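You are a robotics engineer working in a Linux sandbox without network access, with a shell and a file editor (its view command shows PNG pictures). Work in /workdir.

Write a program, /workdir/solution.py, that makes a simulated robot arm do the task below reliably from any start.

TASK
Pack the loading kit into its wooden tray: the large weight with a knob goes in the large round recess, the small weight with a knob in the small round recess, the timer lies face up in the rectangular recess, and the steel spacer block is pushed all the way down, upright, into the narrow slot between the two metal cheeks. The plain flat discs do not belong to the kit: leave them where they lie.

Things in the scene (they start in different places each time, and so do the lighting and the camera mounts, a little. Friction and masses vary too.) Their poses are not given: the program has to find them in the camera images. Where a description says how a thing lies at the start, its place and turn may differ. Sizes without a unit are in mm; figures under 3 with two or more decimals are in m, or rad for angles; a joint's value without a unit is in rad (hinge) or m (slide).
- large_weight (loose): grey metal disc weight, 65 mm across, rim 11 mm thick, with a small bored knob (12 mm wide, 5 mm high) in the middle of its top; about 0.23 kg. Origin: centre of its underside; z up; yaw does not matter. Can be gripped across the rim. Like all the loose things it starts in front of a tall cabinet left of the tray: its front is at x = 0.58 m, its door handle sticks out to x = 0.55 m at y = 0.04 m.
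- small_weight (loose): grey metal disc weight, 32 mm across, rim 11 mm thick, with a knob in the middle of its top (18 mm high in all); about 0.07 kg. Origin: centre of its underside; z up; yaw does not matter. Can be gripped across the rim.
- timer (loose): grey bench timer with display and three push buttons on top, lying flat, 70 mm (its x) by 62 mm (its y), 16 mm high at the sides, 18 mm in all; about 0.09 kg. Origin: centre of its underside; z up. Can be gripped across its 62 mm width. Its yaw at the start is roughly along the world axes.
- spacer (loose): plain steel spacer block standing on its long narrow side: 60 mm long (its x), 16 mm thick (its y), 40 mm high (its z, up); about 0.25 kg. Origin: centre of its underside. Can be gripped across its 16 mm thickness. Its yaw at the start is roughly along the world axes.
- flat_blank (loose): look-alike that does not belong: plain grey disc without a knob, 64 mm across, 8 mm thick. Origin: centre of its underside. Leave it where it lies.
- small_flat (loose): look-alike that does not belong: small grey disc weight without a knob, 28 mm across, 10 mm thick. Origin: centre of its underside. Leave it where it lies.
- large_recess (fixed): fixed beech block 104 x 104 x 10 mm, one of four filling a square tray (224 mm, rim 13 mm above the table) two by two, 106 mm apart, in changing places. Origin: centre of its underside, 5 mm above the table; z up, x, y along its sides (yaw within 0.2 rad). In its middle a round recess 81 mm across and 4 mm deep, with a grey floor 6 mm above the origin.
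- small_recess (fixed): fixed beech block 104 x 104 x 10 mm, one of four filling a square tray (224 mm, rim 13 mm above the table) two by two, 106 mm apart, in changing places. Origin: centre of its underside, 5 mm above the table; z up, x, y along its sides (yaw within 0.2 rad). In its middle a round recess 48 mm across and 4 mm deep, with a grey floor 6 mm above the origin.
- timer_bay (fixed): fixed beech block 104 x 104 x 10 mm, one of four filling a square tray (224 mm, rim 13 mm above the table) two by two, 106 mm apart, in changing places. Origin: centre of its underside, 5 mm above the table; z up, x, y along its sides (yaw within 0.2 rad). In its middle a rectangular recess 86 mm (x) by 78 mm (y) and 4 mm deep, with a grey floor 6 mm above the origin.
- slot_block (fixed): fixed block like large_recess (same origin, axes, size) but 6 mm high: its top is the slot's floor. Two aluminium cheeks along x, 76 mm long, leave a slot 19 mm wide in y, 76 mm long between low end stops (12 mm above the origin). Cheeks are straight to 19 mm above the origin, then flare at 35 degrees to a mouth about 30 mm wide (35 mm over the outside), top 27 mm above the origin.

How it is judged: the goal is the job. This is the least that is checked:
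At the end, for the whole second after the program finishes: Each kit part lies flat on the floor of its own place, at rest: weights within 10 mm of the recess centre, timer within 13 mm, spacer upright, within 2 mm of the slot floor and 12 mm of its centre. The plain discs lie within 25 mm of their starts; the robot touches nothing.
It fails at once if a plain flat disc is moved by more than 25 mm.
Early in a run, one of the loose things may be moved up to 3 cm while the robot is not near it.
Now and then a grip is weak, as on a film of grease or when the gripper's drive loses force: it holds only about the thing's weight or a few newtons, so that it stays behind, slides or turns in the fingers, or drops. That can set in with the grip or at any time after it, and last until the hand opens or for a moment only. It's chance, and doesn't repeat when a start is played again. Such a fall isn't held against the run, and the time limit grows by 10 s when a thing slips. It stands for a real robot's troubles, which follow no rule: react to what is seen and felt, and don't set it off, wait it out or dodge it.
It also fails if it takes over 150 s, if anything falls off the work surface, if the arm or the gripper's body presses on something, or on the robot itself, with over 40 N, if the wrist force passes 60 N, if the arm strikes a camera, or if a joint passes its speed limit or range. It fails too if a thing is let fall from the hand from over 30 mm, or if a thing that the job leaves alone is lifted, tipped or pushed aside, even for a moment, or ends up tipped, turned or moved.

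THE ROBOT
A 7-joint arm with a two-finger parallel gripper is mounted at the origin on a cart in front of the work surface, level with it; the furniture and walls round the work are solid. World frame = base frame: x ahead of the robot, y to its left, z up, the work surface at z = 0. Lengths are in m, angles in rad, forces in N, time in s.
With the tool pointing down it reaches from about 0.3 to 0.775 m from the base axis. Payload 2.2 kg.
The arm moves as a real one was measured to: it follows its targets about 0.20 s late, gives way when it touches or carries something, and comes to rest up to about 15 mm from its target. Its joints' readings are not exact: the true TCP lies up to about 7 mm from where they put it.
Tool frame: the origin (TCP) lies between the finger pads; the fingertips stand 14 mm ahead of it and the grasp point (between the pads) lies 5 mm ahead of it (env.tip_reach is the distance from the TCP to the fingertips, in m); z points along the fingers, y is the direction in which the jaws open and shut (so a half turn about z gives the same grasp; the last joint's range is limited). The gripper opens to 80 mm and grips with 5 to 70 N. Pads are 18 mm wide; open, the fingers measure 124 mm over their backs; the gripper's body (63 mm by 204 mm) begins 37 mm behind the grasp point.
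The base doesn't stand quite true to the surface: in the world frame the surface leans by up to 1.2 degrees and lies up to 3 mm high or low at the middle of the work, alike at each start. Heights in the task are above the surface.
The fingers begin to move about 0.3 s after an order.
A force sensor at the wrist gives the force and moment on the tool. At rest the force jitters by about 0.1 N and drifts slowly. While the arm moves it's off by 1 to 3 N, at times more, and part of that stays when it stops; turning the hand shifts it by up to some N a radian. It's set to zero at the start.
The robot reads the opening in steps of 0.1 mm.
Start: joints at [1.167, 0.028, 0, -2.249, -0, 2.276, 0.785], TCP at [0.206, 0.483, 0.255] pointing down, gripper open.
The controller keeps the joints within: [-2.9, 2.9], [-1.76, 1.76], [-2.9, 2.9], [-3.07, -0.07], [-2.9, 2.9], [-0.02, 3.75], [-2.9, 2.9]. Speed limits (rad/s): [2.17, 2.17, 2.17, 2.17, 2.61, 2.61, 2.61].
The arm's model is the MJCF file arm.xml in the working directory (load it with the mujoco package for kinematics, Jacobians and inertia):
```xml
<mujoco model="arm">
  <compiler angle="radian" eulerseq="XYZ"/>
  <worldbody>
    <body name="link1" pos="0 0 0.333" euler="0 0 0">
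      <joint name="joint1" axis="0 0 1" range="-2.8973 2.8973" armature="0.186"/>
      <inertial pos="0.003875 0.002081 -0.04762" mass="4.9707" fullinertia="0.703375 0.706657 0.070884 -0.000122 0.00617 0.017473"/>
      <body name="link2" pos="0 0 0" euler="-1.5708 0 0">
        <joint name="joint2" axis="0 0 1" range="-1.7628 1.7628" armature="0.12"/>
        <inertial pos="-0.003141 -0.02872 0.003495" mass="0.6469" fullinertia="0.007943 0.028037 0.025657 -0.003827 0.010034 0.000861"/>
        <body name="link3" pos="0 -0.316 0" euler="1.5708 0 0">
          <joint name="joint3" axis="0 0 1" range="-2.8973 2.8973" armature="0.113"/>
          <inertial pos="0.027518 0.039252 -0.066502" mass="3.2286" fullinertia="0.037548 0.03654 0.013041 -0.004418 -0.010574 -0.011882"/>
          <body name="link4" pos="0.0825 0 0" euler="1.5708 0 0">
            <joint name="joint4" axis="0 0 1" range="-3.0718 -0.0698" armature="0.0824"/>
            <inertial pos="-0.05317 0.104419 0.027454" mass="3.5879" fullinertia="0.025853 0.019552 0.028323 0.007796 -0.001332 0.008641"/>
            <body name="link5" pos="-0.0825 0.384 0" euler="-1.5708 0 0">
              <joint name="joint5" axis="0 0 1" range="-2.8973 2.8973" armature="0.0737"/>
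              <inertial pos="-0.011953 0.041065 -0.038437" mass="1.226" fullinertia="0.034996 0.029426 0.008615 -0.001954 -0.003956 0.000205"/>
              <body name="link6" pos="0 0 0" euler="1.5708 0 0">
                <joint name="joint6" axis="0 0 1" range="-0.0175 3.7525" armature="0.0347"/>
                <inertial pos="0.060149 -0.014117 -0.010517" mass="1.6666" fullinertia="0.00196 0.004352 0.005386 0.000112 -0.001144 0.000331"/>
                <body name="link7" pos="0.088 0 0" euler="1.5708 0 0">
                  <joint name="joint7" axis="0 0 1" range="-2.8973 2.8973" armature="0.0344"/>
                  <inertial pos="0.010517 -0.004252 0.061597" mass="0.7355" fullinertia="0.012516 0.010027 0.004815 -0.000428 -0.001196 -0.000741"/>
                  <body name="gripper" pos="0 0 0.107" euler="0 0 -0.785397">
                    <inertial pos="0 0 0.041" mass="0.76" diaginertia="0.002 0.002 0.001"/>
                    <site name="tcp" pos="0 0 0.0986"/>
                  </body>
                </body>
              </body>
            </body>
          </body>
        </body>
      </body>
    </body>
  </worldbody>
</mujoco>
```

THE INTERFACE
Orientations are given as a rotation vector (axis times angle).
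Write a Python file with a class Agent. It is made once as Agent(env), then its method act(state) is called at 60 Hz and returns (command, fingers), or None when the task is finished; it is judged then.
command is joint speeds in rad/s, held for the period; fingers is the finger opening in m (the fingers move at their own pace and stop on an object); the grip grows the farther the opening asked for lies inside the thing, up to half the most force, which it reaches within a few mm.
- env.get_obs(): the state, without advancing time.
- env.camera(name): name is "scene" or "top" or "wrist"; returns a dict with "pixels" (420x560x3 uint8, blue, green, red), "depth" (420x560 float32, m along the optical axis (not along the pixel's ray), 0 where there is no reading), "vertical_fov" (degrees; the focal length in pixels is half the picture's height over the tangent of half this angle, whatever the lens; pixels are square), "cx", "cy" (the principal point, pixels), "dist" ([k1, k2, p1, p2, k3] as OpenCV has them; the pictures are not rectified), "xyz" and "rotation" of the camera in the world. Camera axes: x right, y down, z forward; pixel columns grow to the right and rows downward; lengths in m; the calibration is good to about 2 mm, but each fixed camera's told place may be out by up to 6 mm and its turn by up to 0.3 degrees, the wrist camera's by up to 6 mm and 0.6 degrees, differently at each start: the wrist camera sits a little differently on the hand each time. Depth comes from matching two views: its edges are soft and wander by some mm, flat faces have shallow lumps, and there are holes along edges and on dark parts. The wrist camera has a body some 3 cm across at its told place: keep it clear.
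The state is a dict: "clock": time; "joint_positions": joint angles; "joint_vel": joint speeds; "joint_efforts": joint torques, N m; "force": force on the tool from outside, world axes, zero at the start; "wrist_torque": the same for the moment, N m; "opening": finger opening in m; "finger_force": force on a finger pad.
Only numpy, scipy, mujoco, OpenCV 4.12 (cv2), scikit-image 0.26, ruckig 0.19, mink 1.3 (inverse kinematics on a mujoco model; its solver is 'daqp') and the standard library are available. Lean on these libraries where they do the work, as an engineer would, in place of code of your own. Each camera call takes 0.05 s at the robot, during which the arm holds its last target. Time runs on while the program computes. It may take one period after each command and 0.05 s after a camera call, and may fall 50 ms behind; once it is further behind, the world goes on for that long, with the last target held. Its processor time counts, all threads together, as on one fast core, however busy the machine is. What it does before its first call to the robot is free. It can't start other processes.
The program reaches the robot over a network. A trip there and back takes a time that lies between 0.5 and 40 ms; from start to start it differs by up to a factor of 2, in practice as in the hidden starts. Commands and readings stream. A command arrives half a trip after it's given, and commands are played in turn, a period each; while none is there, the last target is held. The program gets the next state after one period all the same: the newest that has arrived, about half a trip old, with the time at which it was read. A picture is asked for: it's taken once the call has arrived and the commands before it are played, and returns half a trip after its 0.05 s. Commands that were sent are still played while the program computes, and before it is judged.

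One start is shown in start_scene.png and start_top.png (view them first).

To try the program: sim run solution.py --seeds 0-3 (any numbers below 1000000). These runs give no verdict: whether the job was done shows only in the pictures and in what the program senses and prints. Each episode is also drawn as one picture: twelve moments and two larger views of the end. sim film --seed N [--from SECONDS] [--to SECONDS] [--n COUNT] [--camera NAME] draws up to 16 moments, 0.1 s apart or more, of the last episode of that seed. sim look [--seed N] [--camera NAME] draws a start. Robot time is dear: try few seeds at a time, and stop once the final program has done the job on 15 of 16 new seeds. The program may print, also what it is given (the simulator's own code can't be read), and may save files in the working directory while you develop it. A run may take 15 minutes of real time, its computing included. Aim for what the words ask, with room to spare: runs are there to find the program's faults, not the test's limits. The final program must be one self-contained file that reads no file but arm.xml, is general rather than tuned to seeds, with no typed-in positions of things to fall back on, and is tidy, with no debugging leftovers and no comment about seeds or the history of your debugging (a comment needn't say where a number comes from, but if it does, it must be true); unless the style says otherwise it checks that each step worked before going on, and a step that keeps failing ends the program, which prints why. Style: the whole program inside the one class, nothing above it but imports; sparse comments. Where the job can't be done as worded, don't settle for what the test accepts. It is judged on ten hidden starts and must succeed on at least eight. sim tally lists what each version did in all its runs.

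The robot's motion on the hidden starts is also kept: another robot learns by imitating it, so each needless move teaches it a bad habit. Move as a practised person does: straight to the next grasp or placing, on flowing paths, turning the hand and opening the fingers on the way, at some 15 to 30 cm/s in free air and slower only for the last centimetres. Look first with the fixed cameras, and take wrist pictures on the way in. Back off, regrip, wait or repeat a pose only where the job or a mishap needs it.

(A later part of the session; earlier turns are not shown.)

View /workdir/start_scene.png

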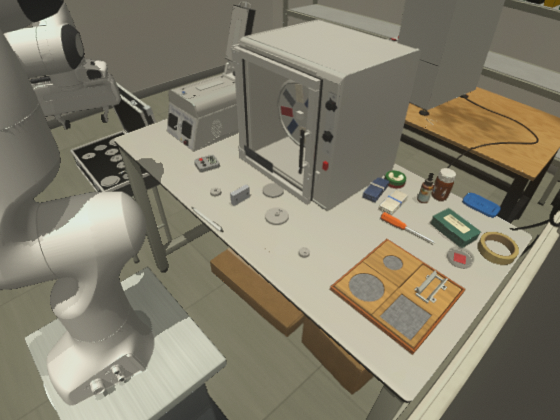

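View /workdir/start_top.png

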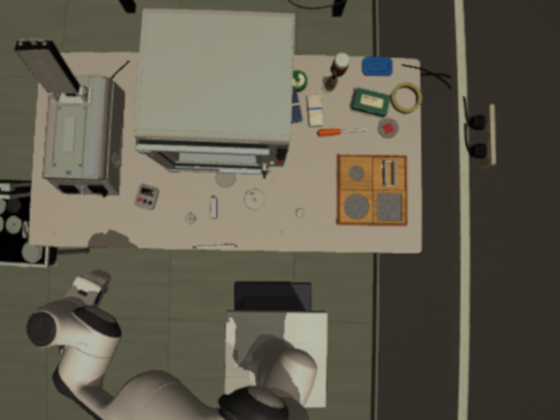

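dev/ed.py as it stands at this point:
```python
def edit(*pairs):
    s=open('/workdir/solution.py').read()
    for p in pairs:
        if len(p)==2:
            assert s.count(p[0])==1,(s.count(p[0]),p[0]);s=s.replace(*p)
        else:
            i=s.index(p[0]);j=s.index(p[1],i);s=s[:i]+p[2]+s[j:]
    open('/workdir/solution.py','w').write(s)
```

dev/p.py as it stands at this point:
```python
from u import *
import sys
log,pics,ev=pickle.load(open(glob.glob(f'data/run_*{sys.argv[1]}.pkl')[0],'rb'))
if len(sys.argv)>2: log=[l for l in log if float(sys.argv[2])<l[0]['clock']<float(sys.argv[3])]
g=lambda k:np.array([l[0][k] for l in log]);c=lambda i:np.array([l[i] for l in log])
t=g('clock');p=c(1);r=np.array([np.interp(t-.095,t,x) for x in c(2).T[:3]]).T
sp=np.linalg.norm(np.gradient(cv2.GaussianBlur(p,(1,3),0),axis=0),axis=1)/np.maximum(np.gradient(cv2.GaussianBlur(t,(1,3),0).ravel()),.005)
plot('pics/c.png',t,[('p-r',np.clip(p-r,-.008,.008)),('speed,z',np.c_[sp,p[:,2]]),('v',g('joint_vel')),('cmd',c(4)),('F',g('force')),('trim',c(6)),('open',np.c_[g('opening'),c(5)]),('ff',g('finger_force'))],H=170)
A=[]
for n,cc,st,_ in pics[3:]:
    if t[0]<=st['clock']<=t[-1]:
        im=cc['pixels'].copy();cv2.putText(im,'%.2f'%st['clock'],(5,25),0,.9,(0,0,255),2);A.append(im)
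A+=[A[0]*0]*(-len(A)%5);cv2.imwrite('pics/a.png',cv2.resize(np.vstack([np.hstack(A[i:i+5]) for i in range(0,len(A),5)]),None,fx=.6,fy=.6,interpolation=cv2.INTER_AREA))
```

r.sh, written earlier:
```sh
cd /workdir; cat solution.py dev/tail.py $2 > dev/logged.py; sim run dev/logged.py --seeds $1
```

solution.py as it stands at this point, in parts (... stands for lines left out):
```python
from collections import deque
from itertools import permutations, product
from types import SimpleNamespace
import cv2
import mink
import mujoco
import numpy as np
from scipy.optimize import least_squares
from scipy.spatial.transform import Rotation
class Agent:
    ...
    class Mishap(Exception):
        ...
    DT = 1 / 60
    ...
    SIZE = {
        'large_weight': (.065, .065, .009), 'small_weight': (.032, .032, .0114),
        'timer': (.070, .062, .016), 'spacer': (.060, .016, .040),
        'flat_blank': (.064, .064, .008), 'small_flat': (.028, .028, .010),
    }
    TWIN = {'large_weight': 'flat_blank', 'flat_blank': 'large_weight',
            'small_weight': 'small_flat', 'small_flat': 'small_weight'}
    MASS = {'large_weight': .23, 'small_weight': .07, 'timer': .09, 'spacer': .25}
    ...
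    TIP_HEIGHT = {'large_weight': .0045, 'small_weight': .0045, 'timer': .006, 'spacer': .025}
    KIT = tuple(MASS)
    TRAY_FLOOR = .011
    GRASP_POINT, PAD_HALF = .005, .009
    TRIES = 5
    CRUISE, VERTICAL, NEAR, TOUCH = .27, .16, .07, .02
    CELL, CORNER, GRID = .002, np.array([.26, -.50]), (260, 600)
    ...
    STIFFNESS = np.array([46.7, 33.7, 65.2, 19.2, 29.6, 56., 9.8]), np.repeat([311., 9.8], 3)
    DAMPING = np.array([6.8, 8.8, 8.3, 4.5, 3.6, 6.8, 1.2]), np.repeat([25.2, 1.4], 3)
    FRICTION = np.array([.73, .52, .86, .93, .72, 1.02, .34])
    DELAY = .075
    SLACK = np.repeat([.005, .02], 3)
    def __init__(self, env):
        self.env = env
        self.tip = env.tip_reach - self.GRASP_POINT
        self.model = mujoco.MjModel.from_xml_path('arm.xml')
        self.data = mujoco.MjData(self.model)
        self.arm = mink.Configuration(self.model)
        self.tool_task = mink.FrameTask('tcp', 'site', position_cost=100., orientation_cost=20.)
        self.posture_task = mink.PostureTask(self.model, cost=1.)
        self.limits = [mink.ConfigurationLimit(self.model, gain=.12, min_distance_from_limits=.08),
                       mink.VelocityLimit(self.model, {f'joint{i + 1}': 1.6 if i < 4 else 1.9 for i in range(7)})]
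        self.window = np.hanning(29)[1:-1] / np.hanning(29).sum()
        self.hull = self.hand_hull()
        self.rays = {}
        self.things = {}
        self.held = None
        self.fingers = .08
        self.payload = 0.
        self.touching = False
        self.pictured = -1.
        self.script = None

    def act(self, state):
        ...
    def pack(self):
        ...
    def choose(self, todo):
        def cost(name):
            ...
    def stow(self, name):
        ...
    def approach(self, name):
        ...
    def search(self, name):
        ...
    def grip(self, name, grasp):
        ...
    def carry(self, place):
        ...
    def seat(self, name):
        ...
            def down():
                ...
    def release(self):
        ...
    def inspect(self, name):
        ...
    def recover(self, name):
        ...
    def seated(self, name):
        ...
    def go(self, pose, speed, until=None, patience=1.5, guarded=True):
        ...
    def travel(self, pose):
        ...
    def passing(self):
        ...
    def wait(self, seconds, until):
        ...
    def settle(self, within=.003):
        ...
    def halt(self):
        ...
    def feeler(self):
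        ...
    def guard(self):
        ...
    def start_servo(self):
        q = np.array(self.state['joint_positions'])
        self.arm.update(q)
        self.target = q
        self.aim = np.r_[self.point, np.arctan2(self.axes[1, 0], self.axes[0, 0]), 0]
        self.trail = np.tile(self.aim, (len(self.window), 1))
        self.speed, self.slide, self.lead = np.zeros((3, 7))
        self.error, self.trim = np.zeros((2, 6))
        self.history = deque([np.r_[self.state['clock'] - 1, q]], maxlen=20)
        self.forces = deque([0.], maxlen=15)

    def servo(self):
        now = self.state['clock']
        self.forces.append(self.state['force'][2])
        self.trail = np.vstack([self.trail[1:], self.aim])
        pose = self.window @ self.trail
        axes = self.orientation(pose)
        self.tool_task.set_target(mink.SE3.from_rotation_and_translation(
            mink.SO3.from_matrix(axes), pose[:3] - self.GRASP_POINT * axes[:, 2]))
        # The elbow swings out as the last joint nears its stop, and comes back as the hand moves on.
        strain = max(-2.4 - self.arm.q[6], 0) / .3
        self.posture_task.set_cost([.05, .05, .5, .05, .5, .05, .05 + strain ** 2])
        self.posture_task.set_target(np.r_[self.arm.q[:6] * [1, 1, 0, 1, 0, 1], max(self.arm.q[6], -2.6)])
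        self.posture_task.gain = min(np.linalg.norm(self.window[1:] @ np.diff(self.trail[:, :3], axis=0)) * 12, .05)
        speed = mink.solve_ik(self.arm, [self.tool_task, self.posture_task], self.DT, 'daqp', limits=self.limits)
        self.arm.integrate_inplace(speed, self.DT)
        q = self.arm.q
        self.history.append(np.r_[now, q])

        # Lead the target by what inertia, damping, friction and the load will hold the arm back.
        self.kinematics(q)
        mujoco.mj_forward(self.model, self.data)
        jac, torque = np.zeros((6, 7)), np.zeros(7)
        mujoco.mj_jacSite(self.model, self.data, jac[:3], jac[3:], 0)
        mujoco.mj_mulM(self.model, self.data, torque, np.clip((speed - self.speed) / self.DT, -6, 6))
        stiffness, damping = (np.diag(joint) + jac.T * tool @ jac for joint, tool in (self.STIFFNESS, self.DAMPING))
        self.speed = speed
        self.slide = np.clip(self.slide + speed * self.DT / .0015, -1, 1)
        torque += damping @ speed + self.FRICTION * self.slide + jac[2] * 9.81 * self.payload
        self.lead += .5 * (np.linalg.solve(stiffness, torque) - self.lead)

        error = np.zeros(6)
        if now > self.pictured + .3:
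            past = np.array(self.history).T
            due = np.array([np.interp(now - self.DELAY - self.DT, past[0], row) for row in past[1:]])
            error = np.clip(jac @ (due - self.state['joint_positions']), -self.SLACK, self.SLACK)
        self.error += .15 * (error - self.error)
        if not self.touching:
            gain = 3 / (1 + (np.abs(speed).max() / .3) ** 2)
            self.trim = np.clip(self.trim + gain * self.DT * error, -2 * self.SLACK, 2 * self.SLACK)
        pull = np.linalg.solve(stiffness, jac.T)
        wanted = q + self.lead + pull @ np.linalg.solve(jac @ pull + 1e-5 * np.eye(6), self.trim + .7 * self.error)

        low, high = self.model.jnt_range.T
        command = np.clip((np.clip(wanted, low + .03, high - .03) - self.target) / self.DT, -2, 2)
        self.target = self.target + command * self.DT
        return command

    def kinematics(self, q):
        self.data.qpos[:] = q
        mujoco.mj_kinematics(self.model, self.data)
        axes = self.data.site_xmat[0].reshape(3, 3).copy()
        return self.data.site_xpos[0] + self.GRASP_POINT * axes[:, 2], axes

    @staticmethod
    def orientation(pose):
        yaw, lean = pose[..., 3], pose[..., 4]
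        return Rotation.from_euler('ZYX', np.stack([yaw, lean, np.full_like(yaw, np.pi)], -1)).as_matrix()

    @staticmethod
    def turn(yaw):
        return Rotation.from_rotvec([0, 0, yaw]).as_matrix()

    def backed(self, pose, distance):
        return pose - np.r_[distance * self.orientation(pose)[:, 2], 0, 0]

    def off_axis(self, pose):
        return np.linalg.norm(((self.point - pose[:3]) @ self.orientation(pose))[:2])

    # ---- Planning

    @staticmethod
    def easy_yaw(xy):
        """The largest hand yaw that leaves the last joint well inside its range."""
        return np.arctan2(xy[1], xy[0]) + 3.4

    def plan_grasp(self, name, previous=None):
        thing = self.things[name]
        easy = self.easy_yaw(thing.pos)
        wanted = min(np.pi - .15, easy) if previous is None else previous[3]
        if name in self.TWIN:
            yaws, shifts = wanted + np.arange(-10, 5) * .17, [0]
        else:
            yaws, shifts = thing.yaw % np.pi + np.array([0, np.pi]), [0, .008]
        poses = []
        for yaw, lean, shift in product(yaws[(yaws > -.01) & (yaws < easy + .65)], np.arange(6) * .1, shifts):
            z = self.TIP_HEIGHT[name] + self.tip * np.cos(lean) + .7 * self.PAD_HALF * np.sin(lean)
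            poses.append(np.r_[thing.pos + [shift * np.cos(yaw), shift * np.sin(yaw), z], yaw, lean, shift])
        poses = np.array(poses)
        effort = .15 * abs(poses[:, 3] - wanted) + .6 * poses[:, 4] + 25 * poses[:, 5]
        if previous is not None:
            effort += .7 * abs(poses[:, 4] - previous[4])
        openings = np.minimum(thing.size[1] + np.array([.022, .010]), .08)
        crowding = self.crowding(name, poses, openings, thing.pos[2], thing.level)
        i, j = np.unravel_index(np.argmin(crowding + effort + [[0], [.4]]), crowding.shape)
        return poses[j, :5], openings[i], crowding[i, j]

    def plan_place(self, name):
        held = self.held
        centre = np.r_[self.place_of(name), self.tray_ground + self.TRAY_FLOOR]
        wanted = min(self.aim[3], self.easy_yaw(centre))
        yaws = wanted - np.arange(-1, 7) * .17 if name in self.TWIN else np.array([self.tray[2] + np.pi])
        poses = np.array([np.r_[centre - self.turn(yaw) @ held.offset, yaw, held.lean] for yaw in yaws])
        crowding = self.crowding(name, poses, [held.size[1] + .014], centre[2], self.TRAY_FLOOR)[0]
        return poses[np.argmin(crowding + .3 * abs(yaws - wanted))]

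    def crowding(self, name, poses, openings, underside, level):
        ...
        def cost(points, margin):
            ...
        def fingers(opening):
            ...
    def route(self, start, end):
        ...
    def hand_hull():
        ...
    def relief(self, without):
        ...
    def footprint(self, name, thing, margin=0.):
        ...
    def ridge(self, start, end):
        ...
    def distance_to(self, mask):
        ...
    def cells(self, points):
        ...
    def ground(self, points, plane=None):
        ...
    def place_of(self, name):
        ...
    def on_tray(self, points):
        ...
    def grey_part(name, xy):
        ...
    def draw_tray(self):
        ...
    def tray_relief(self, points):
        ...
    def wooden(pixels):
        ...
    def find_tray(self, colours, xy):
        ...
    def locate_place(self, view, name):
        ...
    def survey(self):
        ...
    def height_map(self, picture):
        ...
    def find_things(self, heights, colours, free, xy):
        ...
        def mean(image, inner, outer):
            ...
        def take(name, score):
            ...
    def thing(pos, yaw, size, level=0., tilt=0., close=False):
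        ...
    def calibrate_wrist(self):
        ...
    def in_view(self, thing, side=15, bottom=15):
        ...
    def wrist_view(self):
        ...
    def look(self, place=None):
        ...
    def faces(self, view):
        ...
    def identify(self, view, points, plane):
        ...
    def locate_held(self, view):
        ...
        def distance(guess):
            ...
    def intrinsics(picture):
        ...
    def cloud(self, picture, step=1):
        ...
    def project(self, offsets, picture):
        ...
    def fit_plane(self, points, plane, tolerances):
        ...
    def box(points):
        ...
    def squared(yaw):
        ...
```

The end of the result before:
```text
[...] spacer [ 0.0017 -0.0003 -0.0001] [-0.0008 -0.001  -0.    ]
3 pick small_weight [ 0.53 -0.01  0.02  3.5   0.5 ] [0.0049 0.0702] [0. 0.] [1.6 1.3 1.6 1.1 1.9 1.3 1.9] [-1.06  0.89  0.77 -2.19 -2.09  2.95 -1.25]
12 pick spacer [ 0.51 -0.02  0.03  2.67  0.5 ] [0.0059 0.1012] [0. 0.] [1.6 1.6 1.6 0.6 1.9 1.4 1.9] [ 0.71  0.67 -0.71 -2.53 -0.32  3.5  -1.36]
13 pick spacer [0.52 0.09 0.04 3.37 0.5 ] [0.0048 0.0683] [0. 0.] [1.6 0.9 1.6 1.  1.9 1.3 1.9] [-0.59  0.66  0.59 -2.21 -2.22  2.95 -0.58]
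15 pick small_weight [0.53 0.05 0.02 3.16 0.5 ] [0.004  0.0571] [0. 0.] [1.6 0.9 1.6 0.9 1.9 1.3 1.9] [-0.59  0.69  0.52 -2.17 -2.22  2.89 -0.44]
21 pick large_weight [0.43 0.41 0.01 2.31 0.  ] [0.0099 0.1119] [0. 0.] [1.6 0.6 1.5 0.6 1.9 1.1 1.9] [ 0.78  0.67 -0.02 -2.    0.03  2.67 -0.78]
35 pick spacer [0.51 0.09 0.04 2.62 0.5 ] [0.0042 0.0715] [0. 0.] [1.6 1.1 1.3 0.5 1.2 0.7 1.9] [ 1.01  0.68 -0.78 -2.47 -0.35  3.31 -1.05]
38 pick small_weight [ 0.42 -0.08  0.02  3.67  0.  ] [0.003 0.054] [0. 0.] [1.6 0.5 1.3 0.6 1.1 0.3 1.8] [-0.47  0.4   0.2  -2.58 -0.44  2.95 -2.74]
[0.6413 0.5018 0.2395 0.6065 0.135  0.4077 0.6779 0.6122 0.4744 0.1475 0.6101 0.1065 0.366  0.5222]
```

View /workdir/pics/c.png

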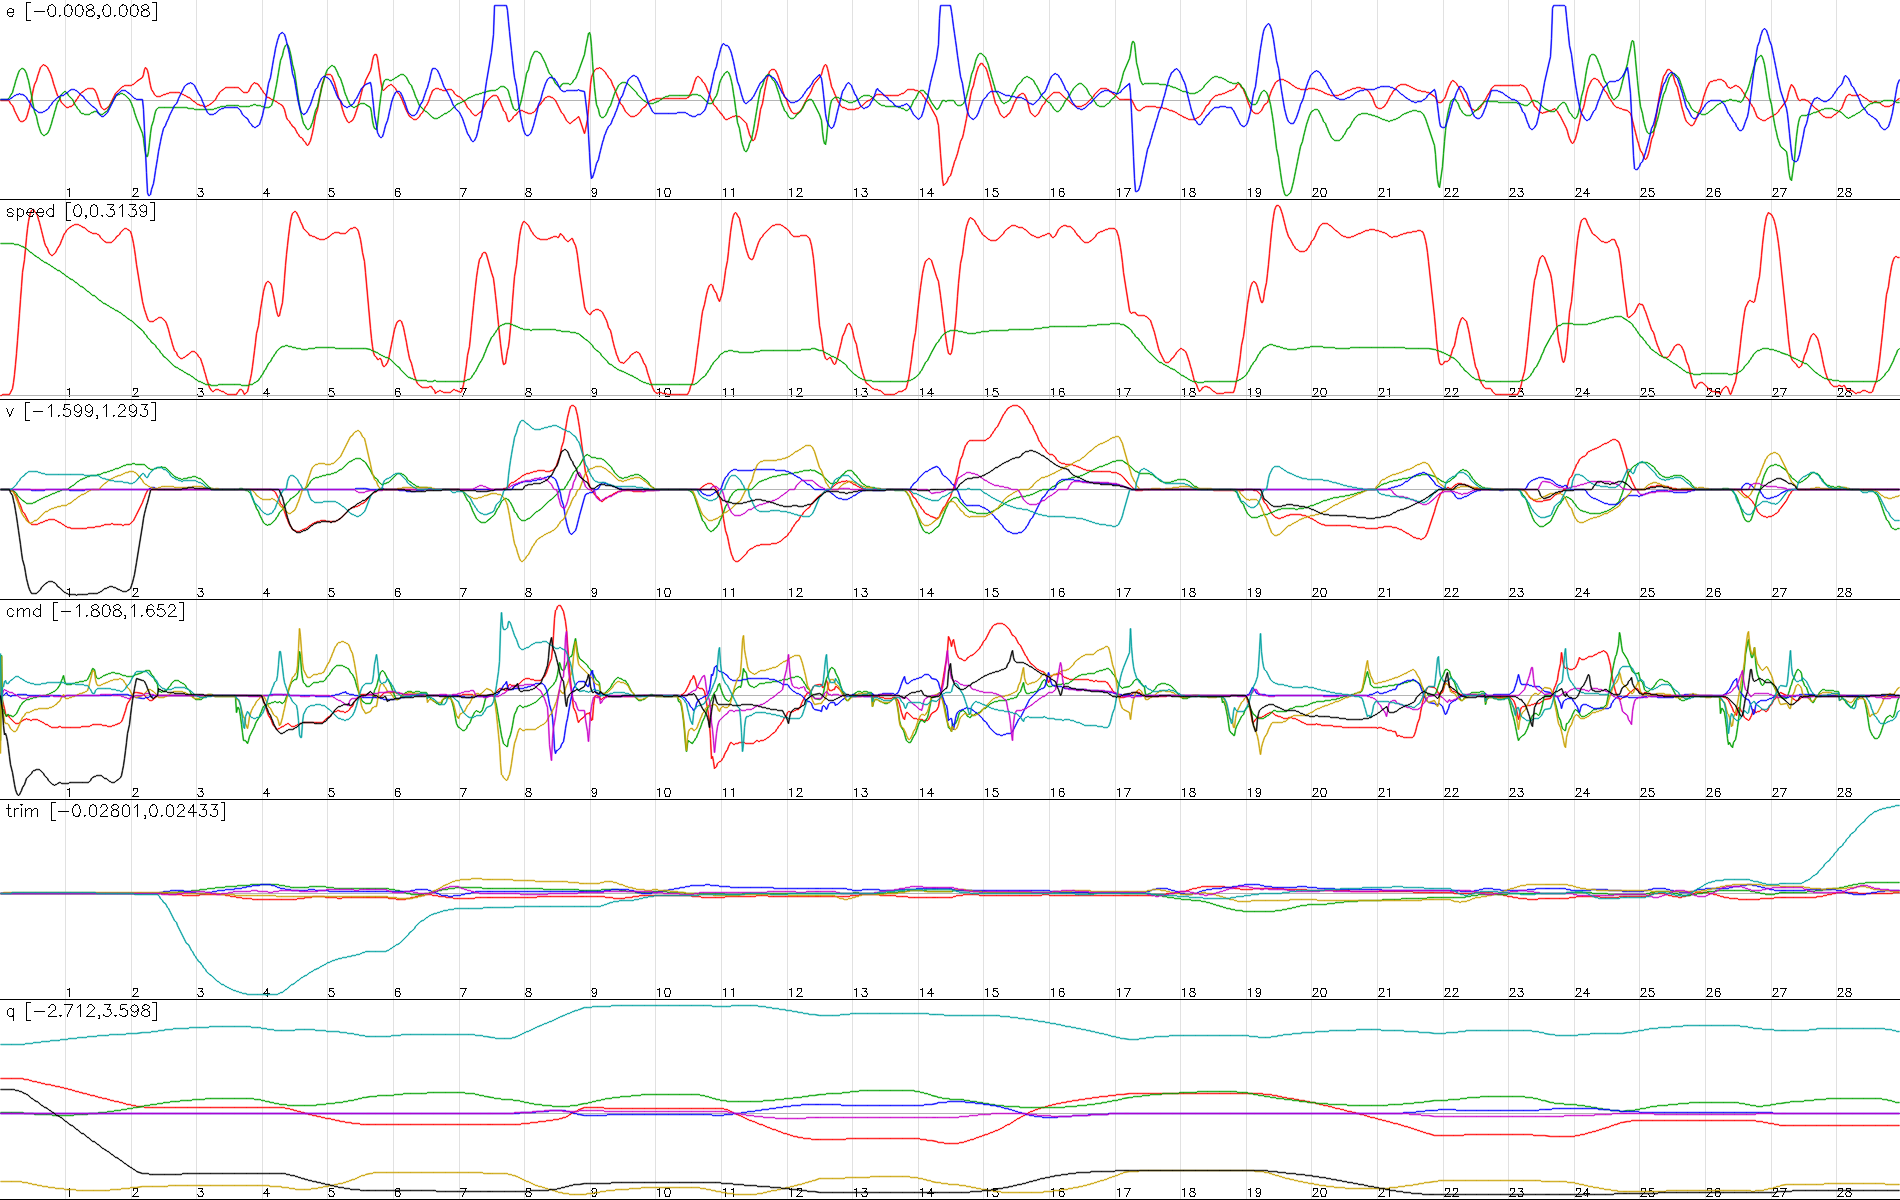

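```bash
cd /workdir; cat > dev/e2.py <<'E'
from ed import edit
edit(("        self.lead += .5 * (np.linalg.solve(stiffness, torque) - self.lead)\n",
"        self.lead += .5 * (q - speed * self.DT + np.linalg.solve(stiffness, torque) - self.lead)\n"),
("wanted = q + self.lead + pull","wanted = self.lead + pull"),
("self.trim + .7 * self.error","self.trim + .3 * self.error"),
("now - self.DELAY - self.DT","now - self.DELAY - 2.5 * self.DT"),
("self.speed, self.slide, self.lead = np.zeros((3, 7))","self.speed, self.slide = np.zeros((2, 7))"),
("        self.target = q\n","        self.target, self.lead = q, q.copy()\n"),
("np.hanning(29)[1:-1] / np.hanning(29).sum()","np.hanning(33)[1:-1] / np.hanning(33).sum()"),
("+ .6 * poses[:, 4] + 25 * poses[:, 5]","+ .6 * poses[:, 4] + 25 * poses[:, 5] + self.skew(poses)"),
("crowding + .3 * abs(yaws - wanted))","crowding + .3 * abs(yaws - wanted) + self.skew(poses))"),
("    def plan_grasp(",'''    @staticmethod
    def skew(poses):
        """How far the hand leans out of the arm's plane, which the elbow must swing to allow."""
        return abs(poses[:, 4] * np.sin(poses[:, 3] - np.arctan2(poses[:, 1], poses[:, 0])))

    def plan_grasp('''),
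)
E
python3 dev/e2.py; sed -i 's/t-.092/t-.117/' dev/t4.py;  sed -i 's/t-.095/t-.117/' dev/p.py
export OMP_NUM_THREADS=1 OPENBLAS_NUM_THREADS=1; python3 dev/t4.py && sh dev/r.sh 0 && sh dev/r.sh 2-4
```

```text
large_weight [ 0.0004 -0.0002 -0.0003] [-0.0004 -0.0003 -0.0003]
small_weight [ 0.0001  0.0007 -0.0003] [-0.0002 -0.0018 -0.0002]
timer [-0.      0.001  -0.0004] [ 0.0001 -0.0004 -0.0002]
spacer [ 0.0001  0.0007 -0.0003] [ 0.0002  0.0004 -0.0002]
large_weight [ 0.0001 -0.0002 -0.0003] [-0.0005  0.0003 -0.0003]
small_weight [-0.0007  0.0016 -0.0002] [-0.0007 -0.0002 -0.0002]
timer [-0.0003  0.0013 -0.0002] [-0.0012 -0.0009 -0.0003]
spacer [ 0.0001  0.0004 -0.0003] [-0.0012 -0.0009 -0.0001]
large_weight [ 0.0007 -0.0002 -0.0003] [-0.0004 -0.0001 -0.0003]
small_weight [-0.0002  0.0014 -0.0003] [-0.0008 -0.0014 -0.0004]
timer [ 0.0003  0.0003 -0.0003] [-0.0004 -0.0002 -0.0003]
spacer [ 0.0001  0.0004 -0.0006] [-0.0004  0.0001 -0.0002]
large_weight [ 0.0003 -0.0001 -0.0003] [-0.0005 -0.0003 -0.0003]
small_weight [ 0.0002  0.0003 -0.0005] [-0.0001  0.0005 -0.0004]
timer [-0.0005  0.0015 -0.0002] [-0.0001 -0.     -0.0001]
spacer [ 0.0003  0.0001 -0.0003] [-0.0008 -0.001  -0.0002]
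seed 0: ran (34.43 s, 0.23 s of it while the program computed)
  peaks (forces smoothed over 0.04 s; joint_speed as a share of its limit): {'wrist_N': 5.08, 'joint_speed': 0.62}
  printed:
    All four parts were seen lying in their places.
    /workdir/data/run_15381470464.pkl
       large_weight [ 3.1 -5.3] 11.0 0.001;   small_weight [ 1.6 -2.9] 11.1 0.017;   timer [ 3.8 -1.4] 11.2 0.009;   spacer [ 3.2 -2.1] 11.1 0.008;
seed 0 drawn, picture: /workdir/pics/film_11_0.png
1 run
seed 2: ran (37.95 s, 0.23 s of it while the program computed)
  peaks (forces smoothed over 0.04 s; joint_speed as a share of its limit): {'wrist_N': 12.53, 'joint_speed': 0.67}
  printed:
    All four parts were seen lying in their places.
    /workdir/data/run_15421701627.pkl
       large_weight [-2.3 -3. ] 11.0 0.001;   small_weight [-0.6 -3.5] 11.0 0.033;   timer [-0.3 -2.6] 11.2 0.01;   spacer [1.  0.2] 11.0 0.007;
seed 3: ran (34.9 s, 0.23 s of it while the program computed)
  peaks (forces smoothed over 0.04 s; joint_speed as a share of its limit): {'wrist_N': 3.86, 'joint_speed': 0.74}
  printed:
    All four parts were seen lying in their places.
    /workdir/data/run_15417258078.pkl
       large_weight [ 2.1 -2.1] 10.9 0.001;   small_weight [ 0.9 -2.2] 11.0 0.027;   timer [ 1.2 -1.1] 11.2 0.009;   spacer [ 0.6 -0.4] 10.9 0.002;
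seed 4: ran (33.93 s, 0.17 s of it while the program computed)
  peaks (forces smoothed over 0.04 s; joint_speed as a share of its limit): {'wrist_N': 7.46, 'joint_speed': 0.66}
  printed:
    All four parts were seen lying in their places.
    /workdir/data/run_15418861762.pkl
       large_weight [ 0.2 -3.2] 11.0 0.001;   small_weight [-0.3  0.3] 11.0 0.029;   timer [ 1.4 -0.8] 11.2 0.009;   spacer [ 0.4 -2. ] 11.0 0.005;
seed 2 drawn, picture: /workdir/pics/film_14_2.png
seed 3 drawn, picture: /workdir/pics/film_14_3.png
seed 4 drawn, picture: /workdir/pics/film_14_4.png
3 run
```

```bash
cd /workdir; cat data/run_*0464.txt; echo; cat data/run_*1627.txt; python3 dev/p.py 0464; sim film --seed 0 --from 25 --to 33 --n 12
```

View /workdir/pics/c.png

View /workdir/pics/a.png

```text
2.42 look () [0.4863 0.3842 0.1133] [('flat_blank', array([0.4333, 0.3079, 0.0059]), 1.62, -0.0, 0.001), ('timer', array([0.4991, 0.3787, 0.0076]), 0.18, 0.0003, 0.007)]
2.42 GRIP timer [0.4991 0.3787 0.0222 3.3226 0.    ] 0.08
3.98 gripped [ 0.0004  0.0002 -0.0002] 0.06174 35.06005883216858
7.28 tray shift [ 0.0011 -0.0074  0.    ]
7.28 held [ 0.0004  0.     -0.0144] 0.0 -> [ 0.002   0.     -0.0144] 0.0 None
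8.74 release [0.0014 0.0018 0.0003] [-3.7584  1.4115  9.9301]
9.68 tray shift [-0.0005  0.0001  0.    ]
9.68 look ('timer',) [ 0.4438 -0.3186  0.0683] [('timer', array([ 0.4451, -0.3161,  0.0099]), 2.96, 0.0112, 0.009)]
10.97 look () [ 0.4299 -0.0977  0.1223] [('spacer', array([ 0.4331, -0.0885,  0.0015]), 0.15, 0.0001, 0.011)]
10.97 GRIP spacer [ 0.4331 -0.0885  0.0351  3.2881  0.    ] 0.038
12.59 gripped [ 0.0003  0.0004 -0.0002] 0.015855 20.910915434360504
13.78 tray shift [0.0012 0.0008 0.    ]
13.78 held [ 0.0004  0.     -0.0334] 0.0 -> [ 0.0018  0.     -0.0333] 0.0 None
15.34 tray shift [0. 0. 0.]
15.34 held [ 0.0018  0.     -0.0333] 0.0 -> [ 0.0018  0.     -0.0333] 0.0 None
16.51 release [ 0.0002 -0.      0.0001] [-4.0647  1.2329  8.5841]
17.43 tray shift [0. 0. 0.]
17.43 look ('spacer',) [ 0.4659 -0.2122  0.085 ] [('spacer', array([ 0.4653, -0.2129,  0.0109]), 2.94, 0.0111, 0.008)]
19.04 look () [0.4798 0.0908 0.1077] [('large_weight', array([0.4807, 0.0999, 0.0033]), 1.39, 0.0, 0.002), ('small_weight', array([0.5421, 0.0576, 0.0035]), 2.91, -0.0, 0.027)]
19.04 GRIP large_weight [0.4807 0.0999 0.0164 2.9916 0.    ] 0.08
20.64 gripped [ 0.0003  0.0004 -0.0002] 0.061215000000000006 30.442907844733327
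22.81 tray shift [0.0006 0.0004 0.    ]
22.81 held [ 0.0002  0.     -0.0129] 0.0 -> [ 0.001   0.     -0.0128] 0.0 None
23.9 release [-0.0008 -0.0029 -0.0002] [-3.2767  0.5484  6.2852]
24.83 tray shift [-0.0011 -0.0003  0.    ]
24.83 look ('large_weight',) [ 0.5702 -0.2335  0.0658] [('large_weight', array([ 0.5691, -0.2369,  0.0095]), 2.58, 0.011, 0.001)]
26.47 look () [0.4966 0.047  0.095 ] [('small_weight', array([0.5407, 0.0564, 0.0043]), 1.09, 0.0002, 0.019)]
26.47 GRIP small_weight [0.5407 0.0564 0.0194 2.9916 0.5   ] 0.054
28.15 gripped [0.0005 0.0002 0.    ] 0.030345 35.25258742020014
30.48 tray shift [-0.0016  0.0007  0.    ]
30.48 held [ 0.0004  0.     -0.0151] 0.5 -> [ 0.0016  0.     -0.0157] 0.5 None
31.81 release [ 0.0011 -0.0018 -0.0004] [-1.5053  0.2002  3.346 ]
32.69 tray shift [-0.0001  0.0004  0.    ]
32.69 look ('small_weight',) [ 0.5325 -0.3312  0.056 ] [('small_weight', array([ 0.5468, -0.3384,  0.0101]), 2.6, 0.0111, 0.017)]

1.75 look () [0.3914 0.3452 0.1592] [('small_weight', array([0.4551, 0.3697, 0.0089]), 3.01, -0.0001, 0.024)]
2.38 look () [0.4818 0.2785 0.1083] [('small_weight', array([0.4536, 0.3673, 0.0078]), 0.91, -0.0, 0.029), ('timer', array([0.4979, 0.2985, 0.0067]), 0.09, 0.0002, 0.008), ('small_flat', array([0.5284, 0.18  , 0.0037]), 0.32, -0.0002, 0.006)]
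2.38 GRIP timer [0.4979 0.2985 0.0213 3.2292 0.    ] 0.08
4.27 gripped [-0.0002  0.0009 -0.0002] 0.061635 35.05785584449768
7.48 tray shift [-0.0013 -0.0079  0.    ]
7.48 held [-0.0001  0.     -0.0144] 0.0 -> [ 0.0009  0.     -0.0148] 0.0 None
8.87 release [ 0.0002 -0.0016  0.0005] [-0.8683  0.8258  3.9608]
9.8 tray shift [-0.0005  0.0001  0.    ]
9.8 look ('timer',) [ 0.5578 -0.377   0.0672] [('timer', array([ 0.5566, -0.3762,  0.0082]), 2.98, 0.0112, 0.01)]
11.43 look () [ 0.4831 -0.0703  0.0998] [('large_weight', array([ 0.4806, -0.061 ,  0.0014]), 3.07, -0.0, 0.002)]
11.43 GRIP large_weight [ 0.4806 -0.061   0.0145  2.9916  0.    ] 0.08
13.0 gripped [ 0.0003 -0.0003 -0.0003] 0.061425 35.187419114272416
14.78 tray shift [0. 0. 0.]
14.78 held [ 0.0004 -0.     -0.0128] 0.0 -> [ 0.0015  0.     -0.0129] 0.0 None
15.72 release [-0.0019 -0.0017  0.    ] [-1.0051  1.8171  6.7949]
16.63 tray shift [0. 0. 0.]
16.63 look ('large_weight',) [ 0.4508 -0.3603  0.0628] [('large_weight', array([ 0.4499, -0.3595,  0.0094]), 1.97, 0.011, 0.001)]
18.93 look () [0.489  0.1256 0.1232] [('flat_blank', array([0.4735, 0.0673, 0.0026]), 2.86, 0.0, 0.001), ('spacer', array([0.4939, 0.1334, 0.0039]), 2.96, -0.0, 0.0), ('small_flat', array([0.528 , 0.1779, 0.0049]), 3.03, -0.0001, 0.004)]
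18.93 GRIP spacer [0.4939 0.1334 0.0375 2.9556 0.    ] 0.038
20.53 gripped [ 0.0003  0.0003 -0.0002] 0.015855 23.19925367832184
22.65 tray shift [0.0011 0.0003 0.    ]
22.65 held [ 0.0002  0.     -0.0334] 0.0 -> [ 0.0016  0.     -0.0336] 0.0 None
24.24 tray shift [0.0001 0.0005 0.    ]
24.24 held [ 0.0016  0.     -0.0336] 0.0 -> [ 0.0016  0.     -0.0336] 0.0 None
25.43 release [ 0.0001  0.0005 -0.0002] [-5.6003  2.7755 16.1092]
26.34 tray shift [0.0001 0.0005 0.    ]
26.34 look ('spacer',) [ 0.4707 -0.253   0.0857] [('spacer', array([ 0.4704, -0.2517,  0.0103]), 2.97, 0.011, 0.007)]
29.07 look () [0.4545 0.3562 0.1102] [('small_weight', array([0.4541, 0.3683, 0.0076]), 0.07, -0.0, 0.029)]
29.07 GRIP small_weight [0.4541 0.3683 0.0207 2.9916 0.    ] 0.054
30.69 gripped [ 0.0001  0.0008 -0.0002] 0.030135000000000002 23.5165617320681
33.94 tray shift [ 0.0003 -0.0011  0.    ]
33.94 held [-0.0001  0.     -0.0129] 0.0 -> [ 0.0005  0.     -0.0131] 0.0 None
35.01 release [-0.0011 -0.0022 -0.0003] [-1.7573  1.6885  7.3955]
35.92 tray shift [-0.0003  0.0004  0.    ]
35.92 look ('small_weight',) [ 0.5747 -0.2713  0.0625] [('small_weight', array([ 0.5734, -0.2725,  0.0091]), 2.34, 0.011, 0.033)]
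picture: /workdir/pics/part_0_0.png
```

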